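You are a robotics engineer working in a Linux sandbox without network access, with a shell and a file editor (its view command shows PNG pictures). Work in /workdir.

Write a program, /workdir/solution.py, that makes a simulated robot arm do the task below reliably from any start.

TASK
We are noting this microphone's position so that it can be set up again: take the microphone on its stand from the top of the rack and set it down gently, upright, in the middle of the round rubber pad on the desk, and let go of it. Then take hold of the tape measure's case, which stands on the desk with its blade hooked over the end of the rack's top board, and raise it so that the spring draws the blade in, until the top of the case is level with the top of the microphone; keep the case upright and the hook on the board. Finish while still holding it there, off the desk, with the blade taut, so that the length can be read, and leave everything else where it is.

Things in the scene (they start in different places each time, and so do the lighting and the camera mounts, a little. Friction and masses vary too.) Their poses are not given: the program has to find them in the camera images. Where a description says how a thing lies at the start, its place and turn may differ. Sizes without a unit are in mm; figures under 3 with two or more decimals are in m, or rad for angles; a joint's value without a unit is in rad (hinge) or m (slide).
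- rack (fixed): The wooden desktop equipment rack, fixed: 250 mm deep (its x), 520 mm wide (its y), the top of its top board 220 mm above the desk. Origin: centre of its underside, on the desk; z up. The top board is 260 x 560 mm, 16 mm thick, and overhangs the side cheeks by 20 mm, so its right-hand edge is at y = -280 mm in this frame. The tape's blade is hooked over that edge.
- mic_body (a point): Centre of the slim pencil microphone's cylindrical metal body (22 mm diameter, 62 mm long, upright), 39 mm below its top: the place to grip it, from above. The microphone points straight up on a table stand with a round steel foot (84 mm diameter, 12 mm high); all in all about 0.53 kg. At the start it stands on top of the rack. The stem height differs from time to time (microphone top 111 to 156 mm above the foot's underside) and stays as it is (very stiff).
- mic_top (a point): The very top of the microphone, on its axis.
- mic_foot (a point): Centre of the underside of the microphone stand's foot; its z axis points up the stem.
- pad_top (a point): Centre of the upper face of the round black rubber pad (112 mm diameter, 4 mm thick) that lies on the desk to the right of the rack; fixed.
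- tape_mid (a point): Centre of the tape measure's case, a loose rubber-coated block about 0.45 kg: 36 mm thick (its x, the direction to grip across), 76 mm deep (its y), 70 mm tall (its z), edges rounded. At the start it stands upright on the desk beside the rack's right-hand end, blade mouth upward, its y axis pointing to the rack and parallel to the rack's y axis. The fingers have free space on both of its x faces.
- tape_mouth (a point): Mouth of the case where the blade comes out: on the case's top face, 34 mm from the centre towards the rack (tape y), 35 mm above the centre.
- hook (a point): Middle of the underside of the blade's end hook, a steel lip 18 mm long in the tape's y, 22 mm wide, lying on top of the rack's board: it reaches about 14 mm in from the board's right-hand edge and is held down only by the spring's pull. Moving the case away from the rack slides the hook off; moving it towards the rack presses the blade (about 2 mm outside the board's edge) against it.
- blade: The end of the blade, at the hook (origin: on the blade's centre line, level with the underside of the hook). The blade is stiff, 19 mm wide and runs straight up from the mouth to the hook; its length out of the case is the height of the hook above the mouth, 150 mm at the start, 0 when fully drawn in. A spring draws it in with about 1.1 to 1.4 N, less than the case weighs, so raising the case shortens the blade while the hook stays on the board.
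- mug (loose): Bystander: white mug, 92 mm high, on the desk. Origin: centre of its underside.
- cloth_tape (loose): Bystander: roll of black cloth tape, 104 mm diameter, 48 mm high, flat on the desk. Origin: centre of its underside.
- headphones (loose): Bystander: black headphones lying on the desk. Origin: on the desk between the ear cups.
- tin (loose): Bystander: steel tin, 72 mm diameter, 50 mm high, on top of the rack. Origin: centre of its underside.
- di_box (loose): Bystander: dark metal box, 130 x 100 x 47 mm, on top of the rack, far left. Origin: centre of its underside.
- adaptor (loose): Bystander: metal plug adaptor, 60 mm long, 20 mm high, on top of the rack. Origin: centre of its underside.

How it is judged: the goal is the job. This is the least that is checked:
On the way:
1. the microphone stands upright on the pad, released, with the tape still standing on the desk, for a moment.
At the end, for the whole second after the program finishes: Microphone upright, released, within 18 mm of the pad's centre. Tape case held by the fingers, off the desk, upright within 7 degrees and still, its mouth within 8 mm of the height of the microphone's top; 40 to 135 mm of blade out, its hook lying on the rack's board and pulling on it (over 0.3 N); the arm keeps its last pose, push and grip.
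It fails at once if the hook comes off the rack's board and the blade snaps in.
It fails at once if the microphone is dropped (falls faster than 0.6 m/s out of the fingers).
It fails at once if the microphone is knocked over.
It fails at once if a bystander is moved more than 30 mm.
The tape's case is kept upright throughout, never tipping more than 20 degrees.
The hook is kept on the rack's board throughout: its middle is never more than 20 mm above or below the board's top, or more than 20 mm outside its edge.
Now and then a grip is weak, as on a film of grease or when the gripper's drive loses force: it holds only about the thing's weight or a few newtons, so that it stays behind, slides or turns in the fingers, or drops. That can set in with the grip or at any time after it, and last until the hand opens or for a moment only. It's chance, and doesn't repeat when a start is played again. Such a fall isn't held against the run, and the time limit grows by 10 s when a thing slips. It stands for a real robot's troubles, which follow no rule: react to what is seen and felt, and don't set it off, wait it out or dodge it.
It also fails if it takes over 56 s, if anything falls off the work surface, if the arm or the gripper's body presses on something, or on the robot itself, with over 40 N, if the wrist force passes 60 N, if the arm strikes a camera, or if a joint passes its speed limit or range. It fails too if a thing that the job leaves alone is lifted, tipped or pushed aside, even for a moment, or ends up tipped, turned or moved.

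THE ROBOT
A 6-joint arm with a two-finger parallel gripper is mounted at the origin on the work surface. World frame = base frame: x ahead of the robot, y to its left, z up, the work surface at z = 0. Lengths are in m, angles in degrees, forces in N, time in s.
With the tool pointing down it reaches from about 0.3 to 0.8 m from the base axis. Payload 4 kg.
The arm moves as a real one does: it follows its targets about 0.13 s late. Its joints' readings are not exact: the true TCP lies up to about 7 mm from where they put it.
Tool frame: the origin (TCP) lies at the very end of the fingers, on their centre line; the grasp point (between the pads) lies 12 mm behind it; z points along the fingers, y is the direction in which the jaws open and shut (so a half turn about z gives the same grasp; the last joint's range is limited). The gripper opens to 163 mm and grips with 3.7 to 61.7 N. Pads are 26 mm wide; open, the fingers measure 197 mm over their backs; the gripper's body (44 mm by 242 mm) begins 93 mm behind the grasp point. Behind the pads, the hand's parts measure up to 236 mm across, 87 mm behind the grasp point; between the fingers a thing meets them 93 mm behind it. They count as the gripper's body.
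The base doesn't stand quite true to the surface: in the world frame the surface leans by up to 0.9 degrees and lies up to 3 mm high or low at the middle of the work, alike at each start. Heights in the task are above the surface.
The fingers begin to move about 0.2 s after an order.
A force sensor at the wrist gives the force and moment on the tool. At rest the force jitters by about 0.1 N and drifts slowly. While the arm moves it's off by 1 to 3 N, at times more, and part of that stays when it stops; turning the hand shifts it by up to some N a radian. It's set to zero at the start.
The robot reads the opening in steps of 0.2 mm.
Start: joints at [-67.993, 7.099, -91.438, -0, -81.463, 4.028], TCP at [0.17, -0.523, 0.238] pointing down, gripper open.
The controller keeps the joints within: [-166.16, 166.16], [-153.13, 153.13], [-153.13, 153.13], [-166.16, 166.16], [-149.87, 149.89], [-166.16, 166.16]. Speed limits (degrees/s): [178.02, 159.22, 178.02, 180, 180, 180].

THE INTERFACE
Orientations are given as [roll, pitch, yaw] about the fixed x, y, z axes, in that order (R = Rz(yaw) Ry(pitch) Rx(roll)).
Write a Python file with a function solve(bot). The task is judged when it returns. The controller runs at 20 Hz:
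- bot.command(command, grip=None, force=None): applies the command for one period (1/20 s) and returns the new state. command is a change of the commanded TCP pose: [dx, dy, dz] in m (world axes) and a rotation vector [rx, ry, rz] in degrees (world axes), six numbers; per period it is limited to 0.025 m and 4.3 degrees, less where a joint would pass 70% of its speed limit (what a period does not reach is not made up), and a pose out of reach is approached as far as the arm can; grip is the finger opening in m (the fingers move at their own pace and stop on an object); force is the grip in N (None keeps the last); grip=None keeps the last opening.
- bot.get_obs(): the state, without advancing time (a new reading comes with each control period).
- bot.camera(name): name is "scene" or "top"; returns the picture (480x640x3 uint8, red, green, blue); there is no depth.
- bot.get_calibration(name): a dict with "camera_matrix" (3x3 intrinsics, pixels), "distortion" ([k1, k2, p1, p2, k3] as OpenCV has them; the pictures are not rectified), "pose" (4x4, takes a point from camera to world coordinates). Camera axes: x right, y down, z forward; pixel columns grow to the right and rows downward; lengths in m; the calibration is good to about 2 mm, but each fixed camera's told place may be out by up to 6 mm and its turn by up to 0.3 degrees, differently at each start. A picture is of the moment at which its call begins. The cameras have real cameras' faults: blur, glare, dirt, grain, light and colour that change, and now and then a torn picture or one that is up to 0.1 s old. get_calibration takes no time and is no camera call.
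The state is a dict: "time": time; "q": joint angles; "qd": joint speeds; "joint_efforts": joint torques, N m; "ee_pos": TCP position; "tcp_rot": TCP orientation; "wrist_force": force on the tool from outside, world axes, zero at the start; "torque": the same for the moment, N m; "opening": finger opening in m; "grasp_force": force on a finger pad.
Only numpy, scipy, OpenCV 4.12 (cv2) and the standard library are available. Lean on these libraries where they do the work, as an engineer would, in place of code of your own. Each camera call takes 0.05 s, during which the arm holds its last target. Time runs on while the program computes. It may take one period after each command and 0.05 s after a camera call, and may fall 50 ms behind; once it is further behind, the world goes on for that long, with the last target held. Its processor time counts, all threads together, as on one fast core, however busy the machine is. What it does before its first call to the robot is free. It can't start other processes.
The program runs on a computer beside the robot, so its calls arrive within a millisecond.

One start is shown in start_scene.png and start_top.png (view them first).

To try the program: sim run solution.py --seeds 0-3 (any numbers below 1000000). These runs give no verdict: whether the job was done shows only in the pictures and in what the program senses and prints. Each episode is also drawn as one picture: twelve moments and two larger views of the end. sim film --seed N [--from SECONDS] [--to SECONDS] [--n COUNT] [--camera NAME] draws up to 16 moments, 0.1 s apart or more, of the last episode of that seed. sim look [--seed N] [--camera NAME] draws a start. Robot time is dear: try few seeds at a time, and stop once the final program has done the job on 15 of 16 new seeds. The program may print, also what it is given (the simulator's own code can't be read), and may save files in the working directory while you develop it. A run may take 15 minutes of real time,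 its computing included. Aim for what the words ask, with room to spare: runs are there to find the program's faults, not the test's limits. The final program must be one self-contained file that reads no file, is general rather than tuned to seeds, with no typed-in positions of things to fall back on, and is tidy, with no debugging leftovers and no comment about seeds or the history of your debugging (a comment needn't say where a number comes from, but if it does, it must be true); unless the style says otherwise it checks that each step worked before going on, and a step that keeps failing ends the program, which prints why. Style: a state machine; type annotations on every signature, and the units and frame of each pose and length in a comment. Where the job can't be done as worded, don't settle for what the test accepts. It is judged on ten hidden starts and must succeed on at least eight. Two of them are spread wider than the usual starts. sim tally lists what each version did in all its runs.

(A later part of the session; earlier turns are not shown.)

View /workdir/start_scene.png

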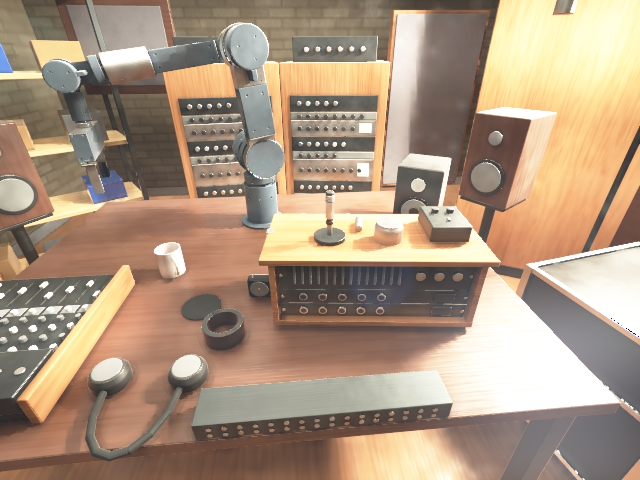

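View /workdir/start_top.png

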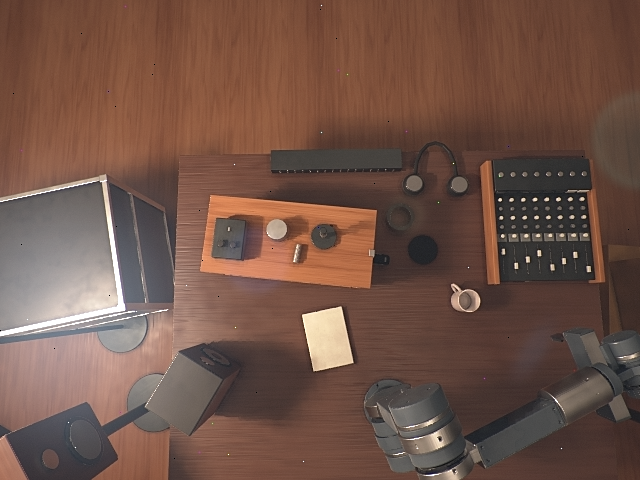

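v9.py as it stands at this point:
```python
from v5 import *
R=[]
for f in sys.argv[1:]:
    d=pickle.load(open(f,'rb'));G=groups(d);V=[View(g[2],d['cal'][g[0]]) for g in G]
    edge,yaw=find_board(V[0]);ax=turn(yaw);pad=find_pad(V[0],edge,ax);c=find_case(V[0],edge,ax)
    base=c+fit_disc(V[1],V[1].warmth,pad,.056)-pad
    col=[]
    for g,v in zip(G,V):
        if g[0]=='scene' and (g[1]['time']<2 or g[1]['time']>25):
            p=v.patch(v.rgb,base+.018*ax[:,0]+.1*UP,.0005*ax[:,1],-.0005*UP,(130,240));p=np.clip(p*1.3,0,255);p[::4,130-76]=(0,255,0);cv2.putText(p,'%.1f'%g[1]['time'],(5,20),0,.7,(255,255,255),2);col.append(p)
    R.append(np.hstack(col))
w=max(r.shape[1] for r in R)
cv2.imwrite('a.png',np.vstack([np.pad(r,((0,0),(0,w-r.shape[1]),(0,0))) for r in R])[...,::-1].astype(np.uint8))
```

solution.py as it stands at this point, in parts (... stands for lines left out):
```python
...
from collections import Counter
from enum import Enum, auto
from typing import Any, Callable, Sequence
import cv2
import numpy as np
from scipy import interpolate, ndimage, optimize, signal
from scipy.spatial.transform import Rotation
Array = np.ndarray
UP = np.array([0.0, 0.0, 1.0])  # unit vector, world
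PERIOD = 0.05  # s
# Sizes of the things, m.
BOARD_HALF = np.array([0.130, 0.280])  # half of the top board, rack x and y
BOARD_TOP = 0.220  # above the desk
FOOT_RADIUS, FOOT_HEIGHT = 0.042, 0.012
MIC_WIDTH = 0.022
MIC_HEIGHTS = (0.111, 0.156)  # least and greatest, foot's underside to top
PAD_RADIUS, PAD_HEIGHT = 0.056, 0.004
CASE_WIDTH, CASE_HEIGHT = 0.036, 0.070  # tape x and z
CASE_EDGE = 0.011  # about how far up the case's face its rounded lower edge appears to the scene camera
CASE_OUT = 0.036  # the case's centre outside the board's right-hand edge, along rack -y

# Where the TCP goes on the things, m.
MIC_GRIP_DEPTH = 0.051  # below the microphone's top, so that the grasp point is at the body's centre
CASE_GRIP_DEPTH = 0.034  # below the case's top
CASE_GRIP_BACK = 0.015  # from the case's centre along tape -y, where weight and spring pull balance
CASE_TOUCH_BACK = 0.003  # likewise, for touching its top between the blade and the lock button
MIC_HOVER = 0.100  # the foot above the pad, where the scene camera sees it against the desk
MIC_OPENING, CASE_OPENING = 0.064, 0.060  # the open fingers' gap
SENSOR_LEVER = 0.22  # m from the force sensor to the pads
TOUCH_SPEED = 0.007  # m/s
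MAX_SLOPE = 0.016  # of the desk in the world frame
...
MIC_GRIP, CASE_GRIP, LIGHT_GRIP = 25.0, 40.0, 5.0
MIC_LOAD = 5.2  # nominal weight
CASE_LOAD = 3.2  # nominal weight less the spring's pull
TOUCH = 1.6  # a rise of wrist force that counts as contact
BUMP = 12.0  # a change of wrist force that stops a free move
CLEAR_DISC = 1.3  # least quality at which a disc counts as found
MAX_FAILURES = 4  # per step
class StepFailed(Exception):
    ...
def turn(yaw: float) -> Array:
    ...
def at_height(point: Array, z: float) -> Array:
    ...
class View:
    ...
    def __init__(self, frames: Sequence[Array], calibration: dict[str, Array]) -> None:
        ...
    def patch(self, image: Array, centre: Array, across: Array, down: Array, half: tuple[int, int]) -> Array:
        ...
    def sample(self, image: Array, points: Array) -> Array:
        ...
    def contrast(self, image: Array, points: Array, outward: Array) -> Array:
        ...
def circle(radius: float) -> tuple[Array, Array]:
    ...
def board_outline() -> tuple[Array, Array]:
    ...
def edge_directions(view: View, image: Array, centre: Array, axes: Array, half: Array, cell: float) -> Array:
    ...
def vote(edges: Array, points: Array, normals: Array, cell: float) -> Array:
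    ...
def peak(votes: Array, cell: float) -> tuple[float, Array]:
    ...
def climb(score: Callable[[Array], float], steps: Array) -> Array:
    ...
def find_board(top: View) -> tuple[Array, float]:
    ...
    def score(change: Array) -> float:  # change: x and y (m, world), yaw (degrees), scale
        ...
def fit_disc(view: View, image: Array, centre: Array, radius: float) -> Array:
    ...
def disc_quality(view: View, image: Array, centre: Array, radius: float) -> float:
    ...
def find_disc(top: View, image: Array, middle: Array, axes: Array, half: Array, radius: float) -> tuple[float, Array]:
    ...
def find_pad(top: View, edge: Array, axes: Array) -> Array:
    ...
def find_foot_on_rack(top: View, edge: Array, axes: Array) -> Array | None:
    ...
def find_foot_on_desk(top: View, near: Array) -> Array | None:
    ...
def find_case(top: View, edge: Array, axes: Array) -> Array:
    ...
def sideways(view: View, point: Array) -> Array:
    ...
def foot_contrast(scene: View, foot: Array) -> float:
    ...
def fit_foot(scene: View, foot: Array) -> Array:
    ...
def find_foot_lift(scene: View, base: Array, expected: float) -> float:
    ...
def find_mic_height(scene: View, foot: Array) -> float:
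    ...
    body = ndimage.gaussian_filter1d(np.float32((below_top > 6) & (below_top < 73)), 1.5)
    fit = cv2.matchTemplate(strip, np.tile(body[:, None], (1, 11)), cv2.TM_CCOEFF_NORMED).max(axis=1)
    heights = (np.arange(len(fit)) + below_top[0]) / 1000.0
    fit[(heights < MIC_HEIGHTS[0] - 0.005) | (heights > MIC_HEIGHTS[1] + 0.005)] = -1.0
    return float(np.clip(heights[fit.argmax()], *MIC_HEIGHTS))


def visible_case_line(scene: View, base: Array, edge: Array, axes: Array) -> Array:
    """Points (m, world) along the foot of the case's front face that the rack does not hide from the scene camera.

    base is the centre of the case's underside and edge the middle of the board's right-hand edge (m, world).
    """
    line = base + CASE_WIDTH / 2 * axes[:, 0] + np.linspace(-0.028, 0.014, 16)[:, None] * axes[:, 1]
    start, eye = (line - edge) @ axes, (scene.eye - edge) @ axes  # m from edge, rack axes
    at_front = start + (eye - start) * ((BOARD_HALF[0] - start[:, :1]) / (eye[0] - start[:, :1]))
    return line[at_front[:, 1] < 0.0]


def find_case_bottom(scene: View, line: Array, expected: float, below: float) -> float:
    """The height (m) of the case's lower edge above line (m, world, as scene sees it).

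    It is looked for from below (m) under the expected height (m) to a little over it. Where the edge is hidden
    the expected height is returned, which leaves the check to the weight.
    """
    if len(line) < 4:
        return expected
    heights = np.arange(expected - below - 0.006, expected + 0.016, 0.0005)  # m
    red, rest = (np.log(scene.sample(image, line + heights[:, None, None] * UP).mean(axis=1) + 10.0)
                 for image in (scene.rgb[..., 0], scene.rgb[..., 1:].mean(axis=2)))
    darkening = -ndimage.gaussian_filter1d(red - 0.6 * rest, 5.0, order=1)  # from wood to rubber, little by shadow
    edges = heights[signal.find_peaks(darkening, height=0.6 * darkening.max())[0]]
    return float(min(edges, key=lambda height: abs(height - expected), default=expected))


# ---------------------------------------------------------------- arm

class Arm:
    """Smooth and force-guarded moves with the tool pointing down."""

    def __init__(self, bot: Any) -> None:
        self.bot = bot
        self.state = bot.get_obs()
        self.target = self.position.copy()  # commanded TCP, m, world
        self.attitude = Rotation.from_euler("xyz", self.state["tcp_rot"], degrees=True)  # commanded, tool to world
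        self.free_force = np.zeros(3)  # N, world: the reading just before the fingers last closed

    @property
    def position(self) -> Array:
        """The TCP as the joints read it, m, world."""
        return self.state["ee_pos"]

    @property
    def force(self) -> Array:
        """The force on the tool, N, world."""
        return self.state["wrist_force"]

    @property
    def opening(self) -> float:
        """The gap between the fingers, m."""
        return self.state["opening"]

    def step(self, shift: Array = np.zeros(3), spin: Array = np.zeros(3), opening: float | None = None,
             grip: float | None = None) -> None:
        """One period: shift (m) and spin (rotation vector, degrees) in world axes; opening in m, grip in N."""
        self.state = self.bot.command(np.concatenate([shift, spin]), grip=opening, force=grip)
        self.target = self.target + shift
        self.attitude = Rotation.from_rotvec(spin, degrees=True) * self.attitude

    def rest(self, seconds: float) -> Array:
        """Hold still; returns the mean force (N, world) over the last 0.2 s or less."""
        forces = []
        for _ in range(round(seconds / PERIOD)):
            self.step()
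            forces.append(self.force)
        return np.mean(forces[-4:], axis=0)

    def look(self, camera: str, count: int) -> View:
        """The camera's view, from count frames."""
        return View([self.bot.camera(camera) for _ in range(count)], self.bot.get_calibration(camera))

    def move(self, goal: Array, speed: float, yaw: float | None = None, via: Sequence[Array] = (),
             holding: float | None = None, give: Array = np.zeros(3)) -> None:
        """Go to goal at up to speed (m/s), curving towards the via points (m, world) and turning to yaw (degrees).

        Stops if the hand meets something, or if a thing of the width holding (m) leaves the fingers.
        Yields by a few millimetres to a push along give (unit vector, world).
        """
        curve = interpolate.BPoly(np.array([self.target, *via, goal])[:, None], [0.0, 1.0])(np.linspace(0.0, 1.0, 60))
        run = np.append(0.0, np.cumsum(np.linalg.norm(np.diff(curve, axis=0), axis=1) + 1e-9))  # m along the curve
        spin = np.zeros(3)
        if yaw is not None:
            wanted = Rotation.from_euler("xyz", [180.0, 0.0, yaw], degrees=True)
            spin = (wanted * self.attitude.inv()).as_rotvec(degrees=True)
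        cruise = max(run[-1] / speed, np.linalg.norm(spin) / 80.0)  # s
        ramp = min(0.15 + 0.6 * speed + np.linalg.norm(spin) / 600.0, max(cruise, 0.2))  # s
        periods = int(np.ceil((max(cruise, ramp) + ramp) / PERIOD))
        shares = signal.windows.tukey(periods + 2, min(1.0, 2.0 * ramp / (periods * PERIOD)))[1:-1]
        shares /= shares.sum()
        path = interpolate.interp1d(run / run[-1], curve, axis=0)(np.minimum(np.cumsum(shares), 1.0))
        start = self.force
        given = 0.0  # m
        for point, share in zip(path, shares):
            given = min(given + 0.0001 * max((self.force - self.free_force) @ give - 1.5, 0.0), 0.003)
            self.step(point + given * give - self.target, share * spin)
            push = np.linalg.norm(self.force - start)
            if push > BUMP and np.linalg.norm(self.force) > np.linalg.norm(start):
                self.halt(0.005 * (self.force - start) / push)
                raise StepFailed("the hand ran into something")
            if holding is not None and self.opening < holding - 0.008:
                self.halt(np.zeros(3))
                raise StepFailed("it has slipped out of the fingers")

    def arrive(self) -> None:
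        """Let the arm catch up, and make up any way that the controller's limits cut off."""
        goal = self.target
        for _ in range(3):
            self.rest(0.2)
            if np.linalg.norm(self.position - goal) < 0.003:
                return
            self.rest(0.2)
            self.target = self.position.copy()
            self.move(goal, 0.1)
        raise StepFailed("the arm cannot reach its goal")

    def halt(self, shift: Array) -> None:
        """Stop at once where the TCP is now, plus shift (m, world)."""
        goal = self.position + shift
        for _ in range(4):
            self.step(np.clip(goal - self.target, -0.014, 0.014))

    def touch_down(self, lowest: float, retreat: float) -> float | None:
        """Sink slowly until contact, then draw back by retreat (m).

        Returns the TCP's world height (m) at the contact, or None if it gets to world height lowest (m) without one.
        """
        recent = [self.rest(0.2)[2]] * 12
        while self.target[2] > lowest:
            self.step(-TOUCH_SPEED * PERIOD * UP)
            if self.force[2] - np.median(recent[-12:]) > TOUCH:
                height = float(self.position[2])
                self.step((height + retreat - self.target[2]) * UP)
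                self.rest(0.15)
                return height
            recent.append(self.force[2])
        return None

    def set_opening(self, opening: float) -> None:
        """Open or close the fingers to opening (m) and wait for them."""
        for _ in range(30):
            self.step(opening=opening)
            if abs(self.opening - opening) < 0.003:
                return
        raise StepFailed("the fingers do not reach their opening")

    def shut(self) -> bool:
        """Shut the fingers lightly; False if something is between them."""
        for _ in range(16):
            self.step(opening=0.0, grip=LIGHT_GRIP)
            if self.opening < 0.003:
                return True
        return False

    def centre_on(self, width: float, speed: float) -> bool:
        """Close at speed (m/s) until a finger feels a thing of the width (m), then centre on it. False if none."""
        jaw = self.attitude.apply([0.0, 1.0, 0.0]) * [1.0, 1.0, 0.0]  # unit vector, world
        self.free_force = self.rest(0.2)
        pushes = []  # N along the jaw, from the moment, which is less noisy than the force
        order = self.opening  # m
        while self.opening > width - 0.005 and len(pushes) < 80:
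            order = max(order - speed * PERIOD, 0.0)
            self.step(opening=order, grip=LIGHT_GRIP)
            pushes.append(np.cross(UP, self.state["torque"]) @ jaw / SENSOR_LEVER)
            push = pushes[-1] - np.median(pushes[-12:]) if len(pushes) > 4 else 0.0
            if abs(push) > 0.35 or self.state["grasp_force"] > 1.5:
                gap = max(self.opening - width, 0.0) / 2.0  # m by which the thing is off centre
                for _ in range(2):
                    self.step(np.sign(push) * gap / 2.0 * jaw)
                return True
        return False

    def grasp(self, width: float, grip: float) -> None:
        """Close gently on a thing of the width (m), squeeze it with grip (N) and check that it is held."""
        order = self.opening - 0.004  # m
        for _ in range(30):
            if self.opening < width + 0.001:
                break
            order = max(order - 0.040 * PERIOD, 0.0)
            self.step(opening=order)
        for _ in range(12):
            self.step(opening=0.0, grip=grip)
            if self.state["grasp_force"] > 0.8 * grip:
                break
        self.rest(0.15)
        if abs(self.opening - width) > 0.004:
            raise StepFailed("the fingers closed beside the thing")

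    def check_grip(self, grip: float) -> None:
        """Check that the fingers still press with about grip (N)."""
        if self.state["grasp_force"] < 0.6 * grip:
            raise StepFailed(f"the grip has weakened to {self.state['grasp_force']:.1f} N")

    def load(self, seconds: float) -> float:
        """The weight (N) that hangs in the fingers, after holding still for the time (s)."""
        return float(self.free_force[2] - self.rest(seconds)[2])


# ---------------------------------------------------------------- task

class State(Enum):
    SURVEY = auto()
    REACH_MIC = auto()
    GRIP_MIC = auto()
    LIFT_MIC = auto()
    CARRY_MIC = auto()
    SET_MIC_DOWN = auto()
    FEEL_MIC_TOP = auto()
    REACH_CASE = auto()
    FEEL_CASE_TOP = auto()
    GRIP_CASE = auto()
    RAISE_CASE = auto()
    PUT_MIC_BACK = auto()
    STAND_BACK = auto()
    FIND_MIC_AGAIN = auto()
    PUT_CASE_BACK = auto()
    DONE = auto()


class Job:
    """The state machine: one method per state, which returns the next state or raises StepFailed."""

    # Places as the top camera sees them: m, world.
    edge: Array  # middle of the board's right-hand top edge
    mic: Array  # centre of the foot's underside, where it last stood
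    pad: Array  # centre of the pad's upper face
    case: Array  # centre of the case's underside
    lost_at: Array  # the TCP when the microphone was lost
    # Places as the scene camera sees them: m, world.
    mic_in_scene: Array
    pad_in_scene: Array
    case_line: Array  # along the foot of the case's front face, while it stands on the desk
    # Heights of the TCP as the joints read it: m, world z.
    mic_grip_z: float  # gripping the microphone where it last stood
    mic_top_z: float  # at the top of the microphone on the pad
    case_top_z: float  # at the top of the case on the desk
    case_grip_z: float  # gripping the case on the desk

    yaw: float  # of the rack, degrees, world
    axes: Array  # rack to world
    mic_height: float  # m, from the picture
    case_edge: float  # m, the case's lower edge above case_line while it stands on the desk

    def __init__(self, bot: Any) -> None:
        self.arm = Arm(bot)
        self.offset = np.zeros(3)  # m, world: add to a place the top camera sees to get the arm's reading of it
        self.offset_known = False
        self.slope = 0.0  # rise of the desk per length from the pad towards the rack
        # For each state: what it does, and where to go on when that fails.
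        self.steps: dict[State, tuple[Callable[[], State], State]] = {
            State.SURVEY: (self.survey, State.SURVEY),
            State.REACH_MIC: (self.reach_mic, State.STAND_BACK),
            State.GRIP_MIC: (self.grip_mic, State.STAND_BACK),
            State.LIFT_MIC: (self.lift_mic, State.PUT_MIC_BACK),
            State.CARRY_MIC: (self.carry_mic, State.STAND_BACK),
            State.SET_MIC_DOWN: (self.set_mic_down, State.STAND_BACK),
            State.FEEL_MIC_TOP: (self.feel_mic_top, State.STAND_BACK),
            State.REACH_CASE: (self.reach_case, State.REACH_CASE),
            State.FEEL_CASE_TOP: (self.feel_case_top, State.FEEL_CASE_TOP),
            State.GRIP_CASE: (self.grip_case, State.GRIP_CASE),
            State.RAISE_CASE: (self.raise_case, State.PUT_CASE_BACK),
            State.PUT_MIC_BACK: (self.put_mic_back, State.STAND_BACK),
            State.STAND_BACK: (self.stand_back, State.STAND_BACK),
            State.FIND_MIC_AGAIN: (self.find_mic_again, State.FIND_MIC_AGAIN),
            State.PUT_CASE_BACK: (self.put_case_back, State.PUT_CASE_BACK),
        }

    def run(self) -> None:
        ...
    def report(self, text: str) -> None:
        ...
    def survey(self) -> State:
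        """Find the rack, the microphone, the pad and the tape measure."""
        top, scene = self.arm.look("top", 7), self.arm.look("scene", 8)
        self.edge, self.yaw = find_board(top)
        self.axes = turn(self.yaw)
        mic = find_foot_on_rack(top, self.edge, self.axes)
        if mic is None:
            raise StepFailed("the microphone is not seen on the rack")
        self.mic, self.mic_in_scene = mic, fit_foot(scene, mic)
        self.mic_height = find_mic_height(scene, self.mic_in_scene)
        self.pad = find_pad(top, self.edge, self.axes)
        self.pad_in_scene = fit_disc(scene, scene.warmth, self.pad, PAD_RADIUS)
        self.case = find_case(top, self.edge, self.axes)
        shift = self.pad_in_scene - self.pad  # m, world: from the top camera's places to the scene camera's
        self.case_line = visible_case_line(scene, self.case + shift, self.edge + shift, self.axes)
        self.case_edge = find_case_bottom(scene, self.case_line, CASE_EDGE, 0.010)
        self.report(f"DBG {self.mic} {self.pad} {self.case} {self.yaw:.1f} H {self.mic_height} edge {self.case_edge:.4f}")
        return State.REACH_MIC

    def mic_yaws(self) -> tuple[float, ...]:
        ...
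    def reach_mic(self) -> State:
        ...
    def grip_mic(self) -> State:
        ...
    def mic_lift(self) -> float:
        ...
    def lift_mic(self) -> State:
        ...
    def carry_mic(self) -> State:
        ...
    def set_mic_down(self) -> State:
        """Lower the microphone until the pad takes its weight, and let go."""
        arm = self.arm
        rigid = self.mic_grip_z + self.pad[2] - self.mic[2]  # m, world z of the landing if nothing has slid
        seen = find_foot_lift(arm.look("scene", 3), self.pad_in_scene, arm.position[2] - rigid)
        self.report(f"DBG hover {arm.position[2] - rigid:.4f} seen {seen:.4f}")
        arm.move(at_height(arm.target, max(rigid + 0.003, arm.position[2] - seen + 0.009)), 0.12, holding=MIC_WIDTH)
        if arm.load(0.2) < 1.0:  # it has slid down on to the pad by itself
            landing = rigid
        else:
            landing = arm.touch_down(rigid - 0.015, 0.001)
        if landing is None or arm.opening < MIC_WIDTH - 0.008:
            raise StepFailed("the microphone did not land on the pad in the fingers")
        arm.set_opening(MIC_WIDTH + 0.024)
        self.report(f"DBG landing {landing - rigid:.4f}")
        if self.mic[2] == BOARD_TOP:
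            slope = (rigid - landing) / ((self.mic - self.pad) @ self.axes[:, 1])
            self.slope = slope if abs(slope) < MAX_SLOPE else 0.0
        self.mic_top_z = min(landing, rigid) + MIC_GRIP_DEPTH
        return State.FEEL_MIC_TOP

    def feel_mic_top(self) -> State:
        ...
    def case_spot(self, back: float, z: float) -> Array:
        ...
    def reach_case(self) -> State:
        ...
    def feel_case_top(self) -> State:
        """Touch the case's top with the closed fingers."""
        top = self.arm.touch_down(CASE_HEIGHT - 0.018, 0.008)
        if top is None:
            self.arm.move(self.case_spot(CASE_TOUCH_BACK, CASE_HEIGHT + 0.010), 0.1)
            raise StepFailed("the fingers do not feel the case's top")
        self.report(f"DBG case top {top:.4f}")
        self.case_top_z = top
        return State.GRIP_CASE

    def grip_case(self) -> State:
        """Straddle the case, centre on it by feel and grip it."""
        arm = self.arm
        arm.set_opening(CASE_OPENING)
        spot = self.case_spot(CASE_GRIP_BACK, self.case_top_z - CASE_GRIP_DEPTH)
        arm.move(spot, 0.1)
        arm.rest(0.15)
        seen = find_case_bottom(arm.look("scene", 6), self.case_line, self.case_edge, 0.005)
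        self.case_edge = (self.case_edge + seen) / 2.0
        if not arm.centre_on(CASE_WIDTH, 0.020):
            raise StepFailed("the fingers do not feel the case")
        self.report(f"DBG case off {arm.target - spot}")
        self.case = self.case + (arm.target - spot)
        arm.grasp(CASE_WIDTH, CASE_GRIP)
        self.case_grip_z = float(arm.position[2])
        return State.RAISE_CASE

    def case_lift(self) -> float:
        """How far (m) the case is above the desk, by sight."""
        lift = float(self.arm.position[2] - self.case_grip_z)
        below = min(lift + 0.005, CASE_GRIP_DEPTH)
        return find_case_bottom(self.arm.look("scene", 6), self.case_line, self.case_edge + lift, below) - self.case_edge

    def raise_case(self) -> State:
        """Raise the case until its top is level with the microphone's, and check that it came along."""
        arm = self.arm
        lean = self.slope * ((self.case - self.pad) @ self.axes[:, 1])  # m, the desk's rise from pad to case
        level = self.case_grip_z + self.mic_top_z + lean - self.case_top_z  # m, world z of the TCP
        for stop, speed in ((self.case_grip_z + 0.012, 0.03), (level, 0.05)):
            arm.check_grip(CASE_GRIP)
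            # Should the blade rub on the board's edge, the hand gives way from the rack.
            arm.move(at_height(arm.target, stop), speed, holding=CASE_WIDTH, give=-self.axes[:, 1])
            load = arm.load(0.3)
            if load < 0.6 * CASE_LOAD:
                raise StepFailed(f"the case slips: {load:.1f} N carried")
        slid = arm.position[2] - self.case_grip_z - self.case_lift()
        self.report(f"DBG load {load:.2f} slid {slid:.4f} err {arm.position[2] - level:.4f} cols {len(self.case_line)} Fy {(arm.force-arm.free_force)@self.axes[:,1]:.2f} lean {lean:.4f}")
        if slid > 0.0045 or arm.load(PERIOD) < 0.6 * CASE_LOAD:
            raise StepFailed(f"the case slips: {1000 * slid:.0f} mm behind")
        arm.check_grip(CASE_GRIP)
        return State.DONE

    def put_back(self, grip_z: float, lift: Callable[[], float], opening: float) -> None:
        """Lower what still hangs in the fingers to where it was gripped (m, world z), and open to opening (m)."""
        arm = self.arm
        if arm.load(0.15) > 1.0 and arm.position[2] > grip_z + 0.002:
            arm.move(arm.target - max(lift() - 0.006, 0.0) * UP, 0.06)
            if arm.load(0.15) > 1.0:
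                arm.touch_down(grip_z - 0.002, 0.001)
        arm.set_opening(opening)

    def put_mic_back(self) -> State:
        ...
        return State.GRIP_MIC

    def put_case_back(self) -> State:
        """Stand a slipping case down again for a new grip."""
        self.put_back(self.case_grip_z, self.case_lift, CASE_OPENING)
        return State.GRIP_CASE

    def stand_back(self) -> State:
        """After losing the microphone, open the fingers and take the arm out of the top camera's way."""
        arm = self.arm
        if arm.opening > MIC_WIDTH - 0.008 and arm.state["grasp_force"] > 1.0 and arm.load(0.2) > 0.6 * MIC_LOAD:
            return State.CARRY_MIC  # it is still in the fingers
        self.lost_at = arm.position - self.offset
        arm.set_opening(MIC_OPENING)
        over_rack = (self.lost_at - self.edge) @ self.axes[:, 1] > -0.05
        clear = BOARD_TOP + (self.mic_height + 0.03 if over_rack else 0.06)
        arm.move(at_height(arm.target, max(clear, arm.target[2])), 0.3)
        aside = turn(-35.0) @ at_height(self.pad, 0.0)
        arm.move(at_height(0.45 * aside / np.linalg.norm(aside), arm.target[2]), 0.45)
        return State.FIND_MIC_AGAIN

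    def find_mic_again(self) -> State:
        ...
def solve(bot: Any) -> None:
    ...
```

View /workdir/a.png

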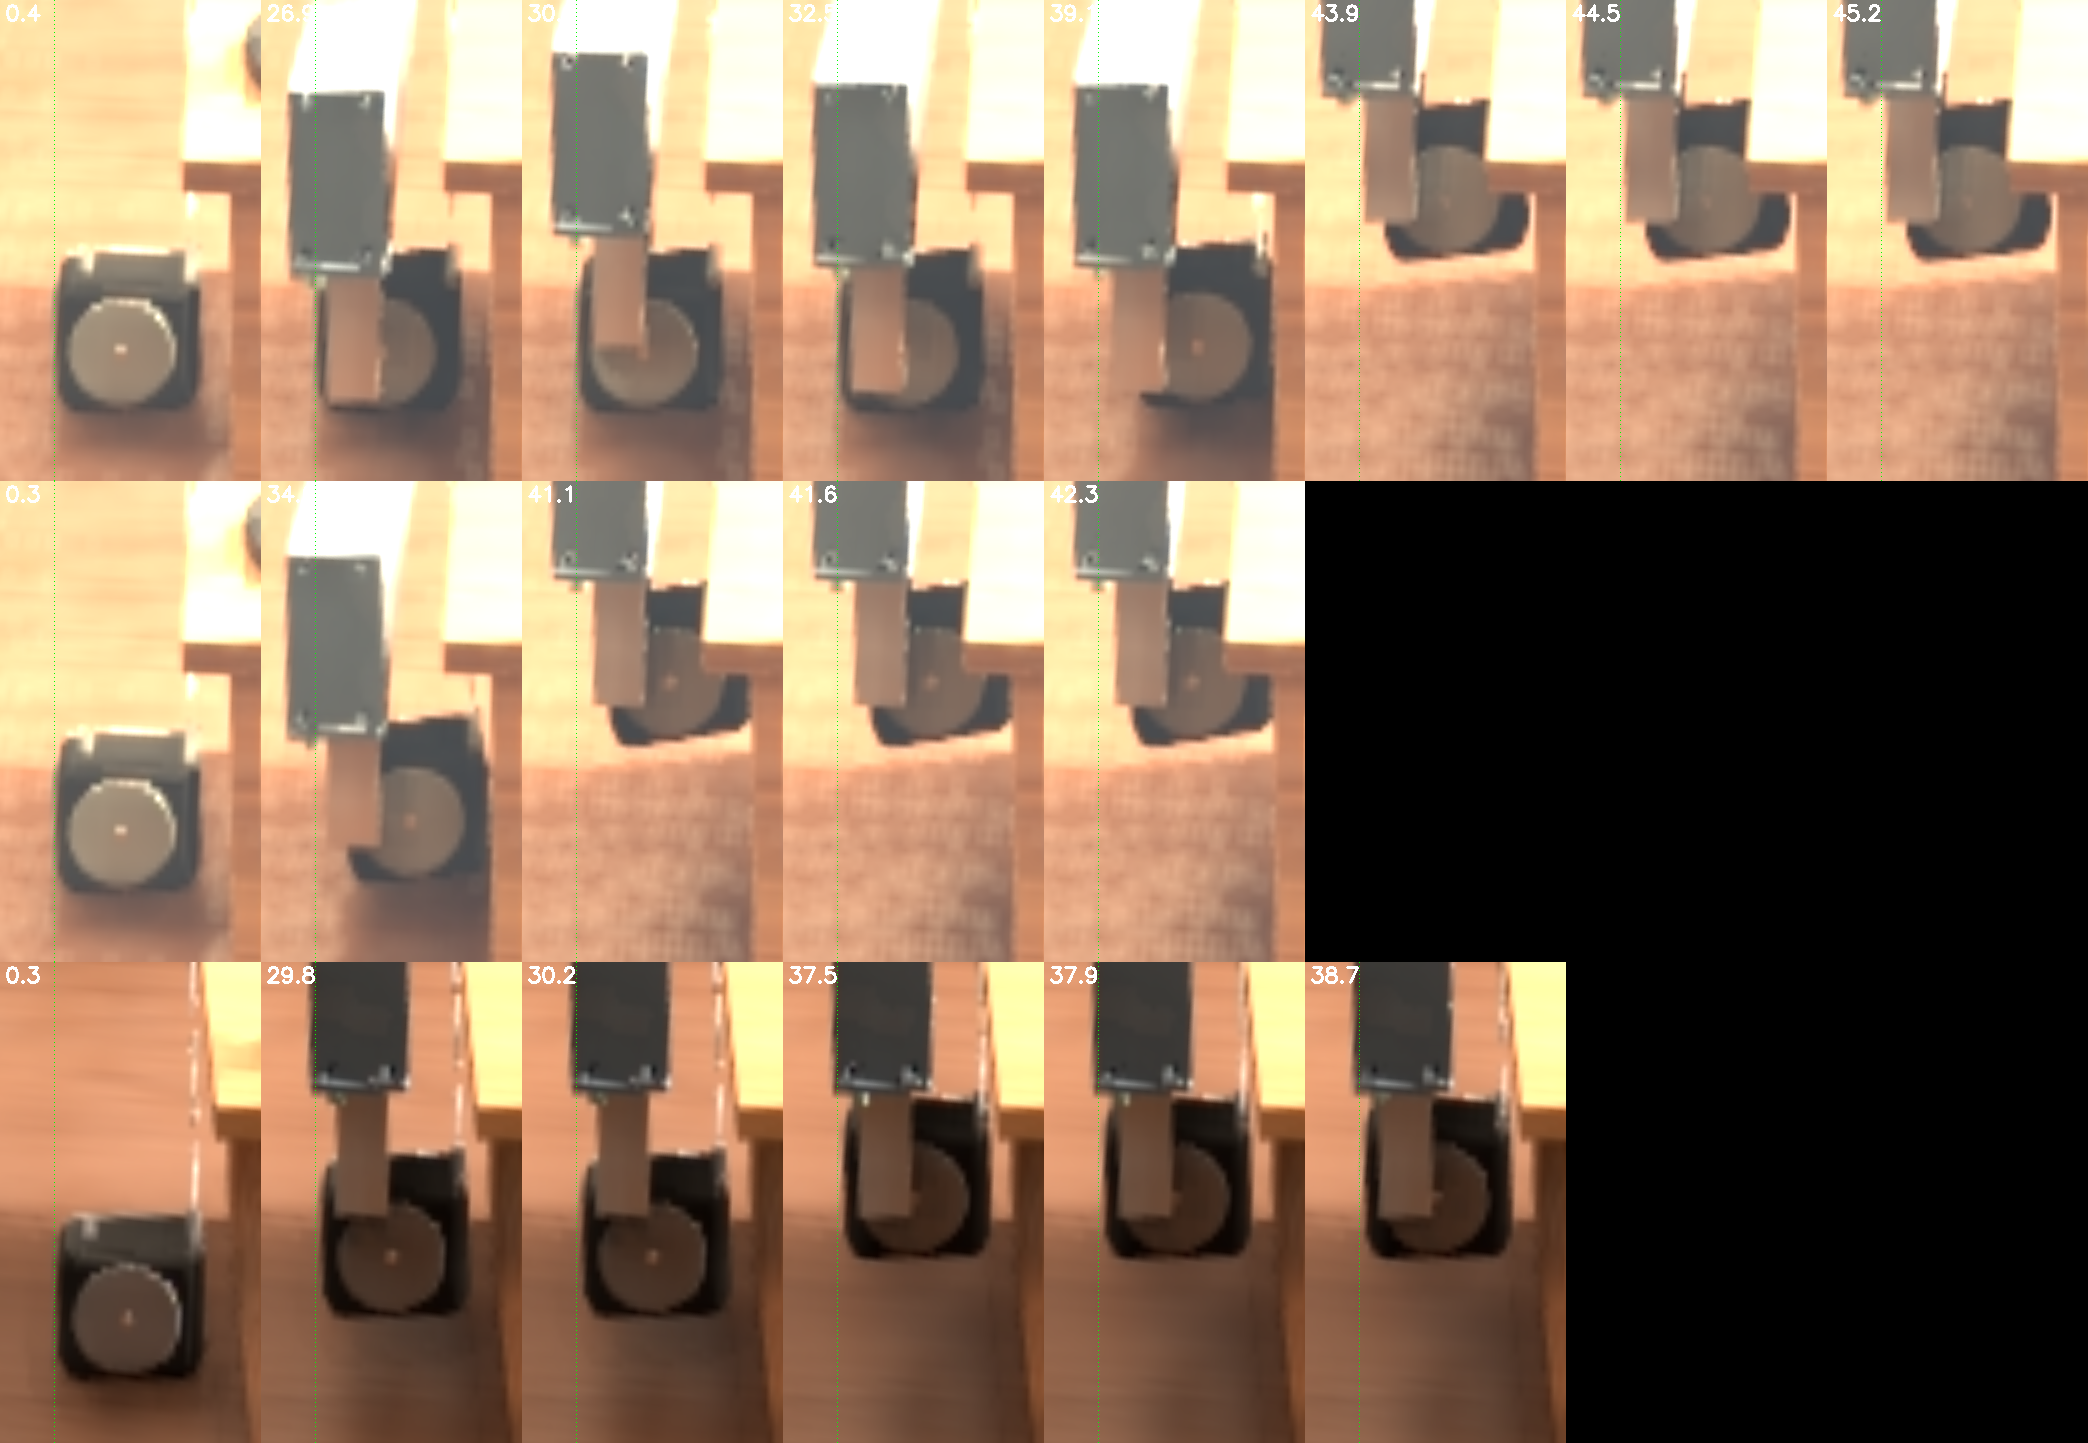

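```bash
cd /workdir; python3 - <<'E'
s=open('solution.py').read()
def rep(a,b):
    global s
    assert a in s,a
    s=s.replace(a,b)
def between(a,b,new):
    global s
    i=s.index(a);j=s.index(b,i);s=s[:i]+new+s[j:]
between("def visible_case_line","# ---------------------------------------------------------------- arm",'''def unhidden(scene: View, points: Array, edge: Array, axes: Array) -> Array:
    """Those points (m, world) beside the rack that it does not hide; edge is its right-hand edge (m, world)."""
    start, eye = (points - edge) @ axes, (scene.eye - edge) @ axes  # m from edge, rack axes
    at_front = start + (eye - start) * ((BOARD_HALF[0] - start[:, :1]) / (eye[0] - start[:, :1]))
    return points[at_front[:, 1] < 0.0]


def find_case_edge(scene: View, line: Array, inward: Array, expected: float, span: tuple[float, float]) -> float:
    """How far (m) along inward (unit vector, world) the case begins, from line (m, world, as scene sees it).

    The search covers span (m) around the expected distance (m). Where the edge is hidden the expected distance is
    returned, which leaves the checks to the force sensor.
    """
    if len(line) < 4:
        return expected
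    distances = expected + np.arange(span[0] - 0.006, span[1] + 0.006, 0.0005)  # m
    red, rest = (np.log(scene.sample(image, line + distances[:, None, None] * inward).mean(axis=1) + 10.0)
                 for image in (scene.rgb[..., 0], scene.rgb[..., 1:].mean(axis=2)))
    darkening = -ndimage.gaussian_filter1d(red - 0.6 * rest, 5.0, order=1)  # from wood to rubber, little by shadow
    edges = distances[signal.find_peaks(darkening, height=0.6 * darkening.max())[0]]
    return float(min(edges, key=lambda distance: abs(distance - expected), default=expected))


class CaseSight:
    """Follows two edges of the case's front face in the scene camera, from where it stood at the start."""

    def __init__(self, scene: View, base: Array, edge: Array, axes: Array) -> None:
        """base: the centre of the case's underside, edge: the board's right-hand edge (m, world, as scene sees them)."""
        self.rack_y = axes[:, 1]
        face = base + CASE_WIDTH / 2 * axes[:, 0]
        self.bottom = unhidden(scene, face + np.linspace(-0.028, 0.014, 16)[:, None] * self.rack_y, edge, axes)
        self.bottom += find_case_edge(scene, self.bottom, UP, CASE_EDGE, (-0.010, 0.010)) * UP
        # The end of the face away from the rack, low down.
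        self.end = unhidden(scene, face - CASE_DEPTH / 2 * self.rack_y + np.linspace(0.022, 0.046, 12)[:, None] * UP,
                            edge, axes)
        self.end += find_case_edge(scene, self.end, self.rack_y, 0.0, (-0.012, 0.012)) * self.rack_y

    def refresh(self, scene: View) -> None:
        """Average in another look at the case standing on the desk."""
        self.bottom += find_case_edge(scene, self.bottom, UP, 0.0, (-0.005, 0.005)) / 2.0 * UP

    def lift(self, scene: View, expected: float) -> float:
        """The case's height (m) above the desk; it may hang lower than expected (m)."""
        return find_case_edge(scene, self.bottom, UP, expected, (-min(expected + 0.005, CASE_GRIP_DEPTH), 0.010))

    def shift(self, scene: View) -> float:
        """How far (m) the standing case has moved along rack y."""
        return find_case_edge(scene, self.end, self.rack_y, 0.0, (-0.010, 0.022))


''')
rep("CASE_WIDTH, CASE_HEIGHT = 0.036, 0.070  # tape x and z","CASE_WIDTH, CASE_DEPTH, CASE_HEIGHT = 0.036, 0.076, 0.070  # tape x, y and z\nBLADE_GAP = 0.002  # between the blade and the board's edge")
rep("    case_line: Array  # along the foot of the case's front face, while it stands on the desk\n","    case_sight: CaseSight\n")
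between("    case_edge: float","\n    def __init__(self, bot: Any) -> None:\n        self.arm","")
rep("        self.slope = 0.0  # rise","        self.case_shift = 0.0  # m along rack y, from where the case stood at the start\n        self.slope = 0.0  # rise")
between("        self.case_line = visible","        self.report(f\"DBG {self.mic}","        self.case_sight = CaseSight(scene, self.case + shift, self.edge + shift, self.axes)\n")
rep(" edge {self.case_edge:.4f}","")
rep('''        self.case_top_z = top
''','''        self.case_top_z = top
        self.case_sight.refresh(self.arm.look("scene", 6))
''')
between("    def grip_case","    def raise_case",'''    def take_case(self, shift: float, tilt: float) -> None:
        """Straddle the case, centre on it by feel and grip it; it stands shift (m, rack y) off and leans by tilt."""
        arm = self.arm
        arm.set_opening(CASE_OPENING)
        spot = self.case_spot(CASE_GRIP_BACK - shift, self.case_top_z - CASE_GRIP_DEPTH)
        arm.move(spot, 0.1, self.yaw - 90.0, tilt)
        if not arm.centre_on(CASE_WIDTH, 0.020):
            raise StepFailed("the fingers do not feel the case")
        self.report(f"DBG case off {arm.target - spot}")
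        self.case = self.case + (arm.target - spot)
        self.case_grip_z = float(arm.position[2])
        arm.grasp(CASE_WIDTH, CASE_GRIP)

    def grip_case(self) -> State:
        """Grip the upright case."""
        self.take_case(self.case_shift, 0.0)
        self.case_grip_z = float(self.arm.position[2])
        return State.RAISE_CASE

    def case_lift(self) -> float:
        """How far (m) the case is above the desk, by sight."""
        return self.case_sight.lift(self.arm.look("scene", 6), self.arm.position[2] - self.case_grip_z)

''')
rep('''        level = self.case_grip_z''','''        start = arm.target
        level = self.case_grip_z''')
rep('''                raise StepFailed(f"the case slips: {load:.1f} N carried")
''','''                raise StepFailed(f"the case slips: {load:.1f} N carried")
            if (start - arm.target) @ self.axes[:, 1] > 0.0028 or (arm.free_force - arm.force) @ self.axes[:, 1] > 2.5:
                raise StepFailed("the blade presses on the board's edge")
''')
rep("cols {len(self.case_line)}","cols {len(self.case_sight.bottom)} gave {(start - arm.target) @ self.axes[:, 1]:.4f}")
between("    def put_back","    def stand_back",'''    def put_back(self, weight: float, grip_z: float, lift: Callable[[], float], opening: float) -> None:
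        """If a thing of the weight (N) still hangs, lower it to grip_z (m, world z); then open to opening (m)."""
        arm = self.arm
        if arm.load(0.15) > 0.6 * weight and arm.position[2] > grip_z + 0.002:
            arm.move(arm.target - max(lift() - 0.006, 0.0) * UP, 0.06)
            if arm.load(0.15) > 0.6 * weight:
                arm.touch_down(grip_z - 0.004, 0.001)
        arm.set_opening(opening)

    def put_mic_back(self) -> State:
        """Stand a slipping microphone down again for a new grip."""
        self.put_back(MIC_LOAD, self.mic_grip_z, self.mic_lift, MIC_OPENING)
        return State.GRIP_MIC

    def put_case_back(self) -> State:
        """Stand a slipping case down again for a new grip."""
        self.put_back(CASE_LOAD, self.case_grip_z, self.case_lift, CASE_OPENING)
        return State.INSPECT_CASE

    def inspect_case(self) -> State:
        """Look how the case stands: after a fall it tends to be nearer the rack, propped up askew by its blade."""
        arm = self.arm
        arm.set_opening(CASE_OPENING)
        arm.move(self.case_spot(CASE_GRIP_BACK, self.case_top_z + 0.005), 0.15, self.yaw - 90.0)
        scene = arm.look("scene", 7)
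        self.case_shift = self.case_sight.shift(scene)
        self.report(f"DBG shift {self.case_shift:.4f}")
        if self.case_shift > BLADE_GAP + 0.0025:
            raise StepFailed(f"the case stands {1000 * self.case_shift:.0f} mm too near the rack and leans")
        self.case_sight.refresh(scene)
        return State.GRIP_CASE

    def straighten_case(self) -> State:
        """Swing a leaning case about its hook, back to upright where it stood at the start, and let go."""
        arm = self.arm
        tilt = np.degrees((self.case_shift - BLADE_GAP) / (BOARD_TOP - CASE_HEIGHT / 2))
        self.take_case(self.case_shift, tilt)
        arm.move(arm.target + 0.005 * UP, 0.03, give=-self.axes[:, 1])
        arm.move(self.case_spot(CASE_GRIP_BACK, arm.target[2]), 0.03, self.yaw - 90.0, holding=CASE_WIDTH)
        if arm.load(0.15) > 0.6 * CASE_LOAD:
            arm.touch_down(self.case_grip_z - 0.008, 0.001)
        return State.INSPECT_CASE

''')
rep("    PUT_CASE_BACK = auto()\n","    PUT_CASE_BACK = auto()\n    INSPECT_CASE = auto()\n    STRAIGHTEN_CASE = auto()\n")
rep("(self.put_case_back, State.PUT_CASE_BACK),\n","(self.put_case_back, State.PUT_CASE_BACK),\n            State.INSPECT_CASE: (self.inspect_case, State.STRAIGHTEN_CASE),\n            State.STRAIGHTEN_CASE: (self.straighten_case, State.INSPECT_CASE),\n")
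rep("(self.grip_case, State.GRIP_CASE)","(self.grip_case, State.INSPECT_CASE)")
rep("if arm.load(0.2) < 1.0:","if arm.load(0.2) < 0.6 * MIC_LOAD:")
rep("yaw: float | None = None, via: Sequence[Array] = (),\n             holding","yaw: float | None = None, tilt: float = 0.0,\n             via: Sequence[Array] = (), holding")
rep('''and turning to yaw (degrees).

''','''and turning to yaw (degrees).

        With a yaw, the fingers also tilt (degrees) about the jaw axis, their tips towards tool -x.
''')
rep("[180.0, 0.0, yaw]","[180.0, tilt, yaw]")
open('solution.py','w').write(s)
from scipy.spatial.transform import Rotation as R
r=R.from_euler('xyz',[180,5,-90],degrees=True);print(r.apply([0,0,1]),r.apply([1,0,0]))
E
for p in casedrop:110 casedrop:114 ; do m=${p%:*}; (cat solution.py; echo "MODE='$m'"; cat inj.py wrap.py) > dev_$m.py; done; sim run dev_casedrop.py --seeds 110,114,115;  python3 v9.py $(ls runs/*.pkl | tail -3)
```

View /workdir/a.png

```text
[-1.24900090e-16  8.71557427e-02 -9.96194698e-01] [ 1.05709712e-16 -9.96194698e-01 -8.71557427e-02]
seed 110: ran (47.44 s, 0.49 s of it while the program computed)
  peaks (forces smoothed over 0.04 s; joint_speed as a share of its limit): {'wrist_N': 11.61, 'joint_speed': 0.42}
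  printed:
      0.0 s  DBG [0.6455 0.1545 0.22  ] [ 0.5723 -0.129   0.004 ] [0.5667 0.0533 0.    ] -0.1 H 0.135
     10.6 s  DBG offset [ 0.0087 -0.0004  0.    ]
     11.4 s  DBG weight 5.98 slid 0.0003
     14.3 s  DBG hover 0.0982 seen 0.1012
     17.6 s  DBG landing -0.0026
     20.3 s  DBG mic top 0.1383 vs 0.0014
     25.3 s  DBG case top 0.0670
     27.9 s  DBG case off [-0.0067  0.      0.    ]
    INJECT casedrop 30.2
     31.0 s  RAISE_CASE failed: it has slipped out of the fingers
     32.2 s  DBG shift 0.0175
     32.2 s  INSPECT_CASE failed: the case stands 18 mm too near the rack and leans
     35.0 s  DBG case off [-0.0007  0.      0.    ]
     39.0 s  DBG shift -0.0005
     41.7 s  DBG case off [-0.0002  0.      0.    ]
     44.5 s  DBG load 3.71 slid -0.0015 err 0.0011 cols 16 gave 0.0000 Fy 0.25 lean 0.0016
     44.9 s  done: holding the case level with the microphone's top
    AFTER mic-pad [0.0026 0.0027] load 3.65 slid -0.0015
    /workdir/runs/r1799217550.88.pkl
seed 114: ran (48.0 s, 0.45 s of it while the program computed)
  peaks (forces smoothed over 0.04 s; joint_speed as a share of its limit): {'wrist_N': 10.54, 'joint_speed': 0.42}
  printed:
      0.0 s  DBG [0.5364 0.256  0.22  ] [ 0.5863 -0.1692  0.004 ] [0.5767 0.0551 0.    ] -0.6 H 0.128
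     10.1 s  DBG offset [0.0088 0.0071 0.    ]
     10.9 s  DBG weight 4.91 slid -0.0015
     15.1 s  DBG hover 0.1006 seen 0.1056
     18.8 s  DBG landing -0.0051
     22.1 s  DBG mic top 0.1269 vs -0.0007
     26.4 s  DBG case top 0.0670
     28.8 s  DBG case off [-0.0092  0.0001  0.    ]
    INJECT casedrop 31.25
     31.9 s  RAISE_CASE failed: the case slips: -0.3 N carried
     33.1 s  DBG shift 0.0135
     33.1 s  INSPECT_CASE failed: the case stands 14 mm too near the rack and leans
     35.9 s  DBG case off [-0.0007  0.      0.    ]
     39.6 s  DBG shift -0.0010
     42.4 s  DBG case off [-0.0001  0.      0.    ]
     45.0 s  DBG load 4.10 slid -0.0010 err 0.0011 cols 16 gave 0.0000 Fy -0.30 lean 0.0027
     45.4 s  done: holding the case level with the microphone's top
    AFTER mic-pad [0.0063 0.0001] load 3.90 slid -0.0010
    /workdir/runs/r1799217560.68.pkl
seed 115: ran (46.63 s, 0.42 s of it while the program computed)
  peaks (forces smoothed over 0.04 s; joint_speed as a share of its limit): {'wrist_N': 17.76, 'joint_speed': 0.42}
  printed:
      0.0 s  DBG [0.491  0.0736 0.22  ] [ 0.5179 -0.223   0.004 ] [ 0.4501 -0.0547  0.    ] 4.5 H 0.14
     10.0 s  DBG offset [0.0024 0.0029 0.    ]
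     10.9 s  DBG weight 5.25 slid 0.0010
     13.7 s  DBG hover 0.0981 seen 0.1021
     17.1 s  DBG landing -0.0037
     20.4 s  DBG mic top 0.1390 vs -0.0023
     24.3 s  DBG case top 0.0668
     27.3 s  DBG case off [-0.0033 -0.0003  0.    ]
    INJECT casedrop 29.4417
     30.2 s  RAISE_CASE failed: it has slipped out of the fingers
     31.5 s  DBG shift 0.0145
     31.5 s  INSPECT_CASE failed: the case stands 15 mm too near the rack and leans
     34.2 s  DBG case off [-0.0007 -0.0001  0.    ]
     38.0 s  DBG shift -0.0005
     40.8 s  DBG case off [-0. -0.  0.]
     43.6 s  DBG load 3.87 slid -0.0020 err -0.0009 cols 16 gave 0.0000 Fy -0.00 lean 0.0021
     44.0 s  done: holding the case level with the microphone's top
    AFTER mic-pad None load 3.98 slid -0.0020
    /workdir/runs/r1799217560.45.pkl
seed 110 drawn, picture: /workdir/pics/film_53_110.png
seed 114 drawn, picture: /workdir/pics/film_53_114.png
seed 115 drawn, picture: /workdir/pics/film_53_115.png
3 run
```

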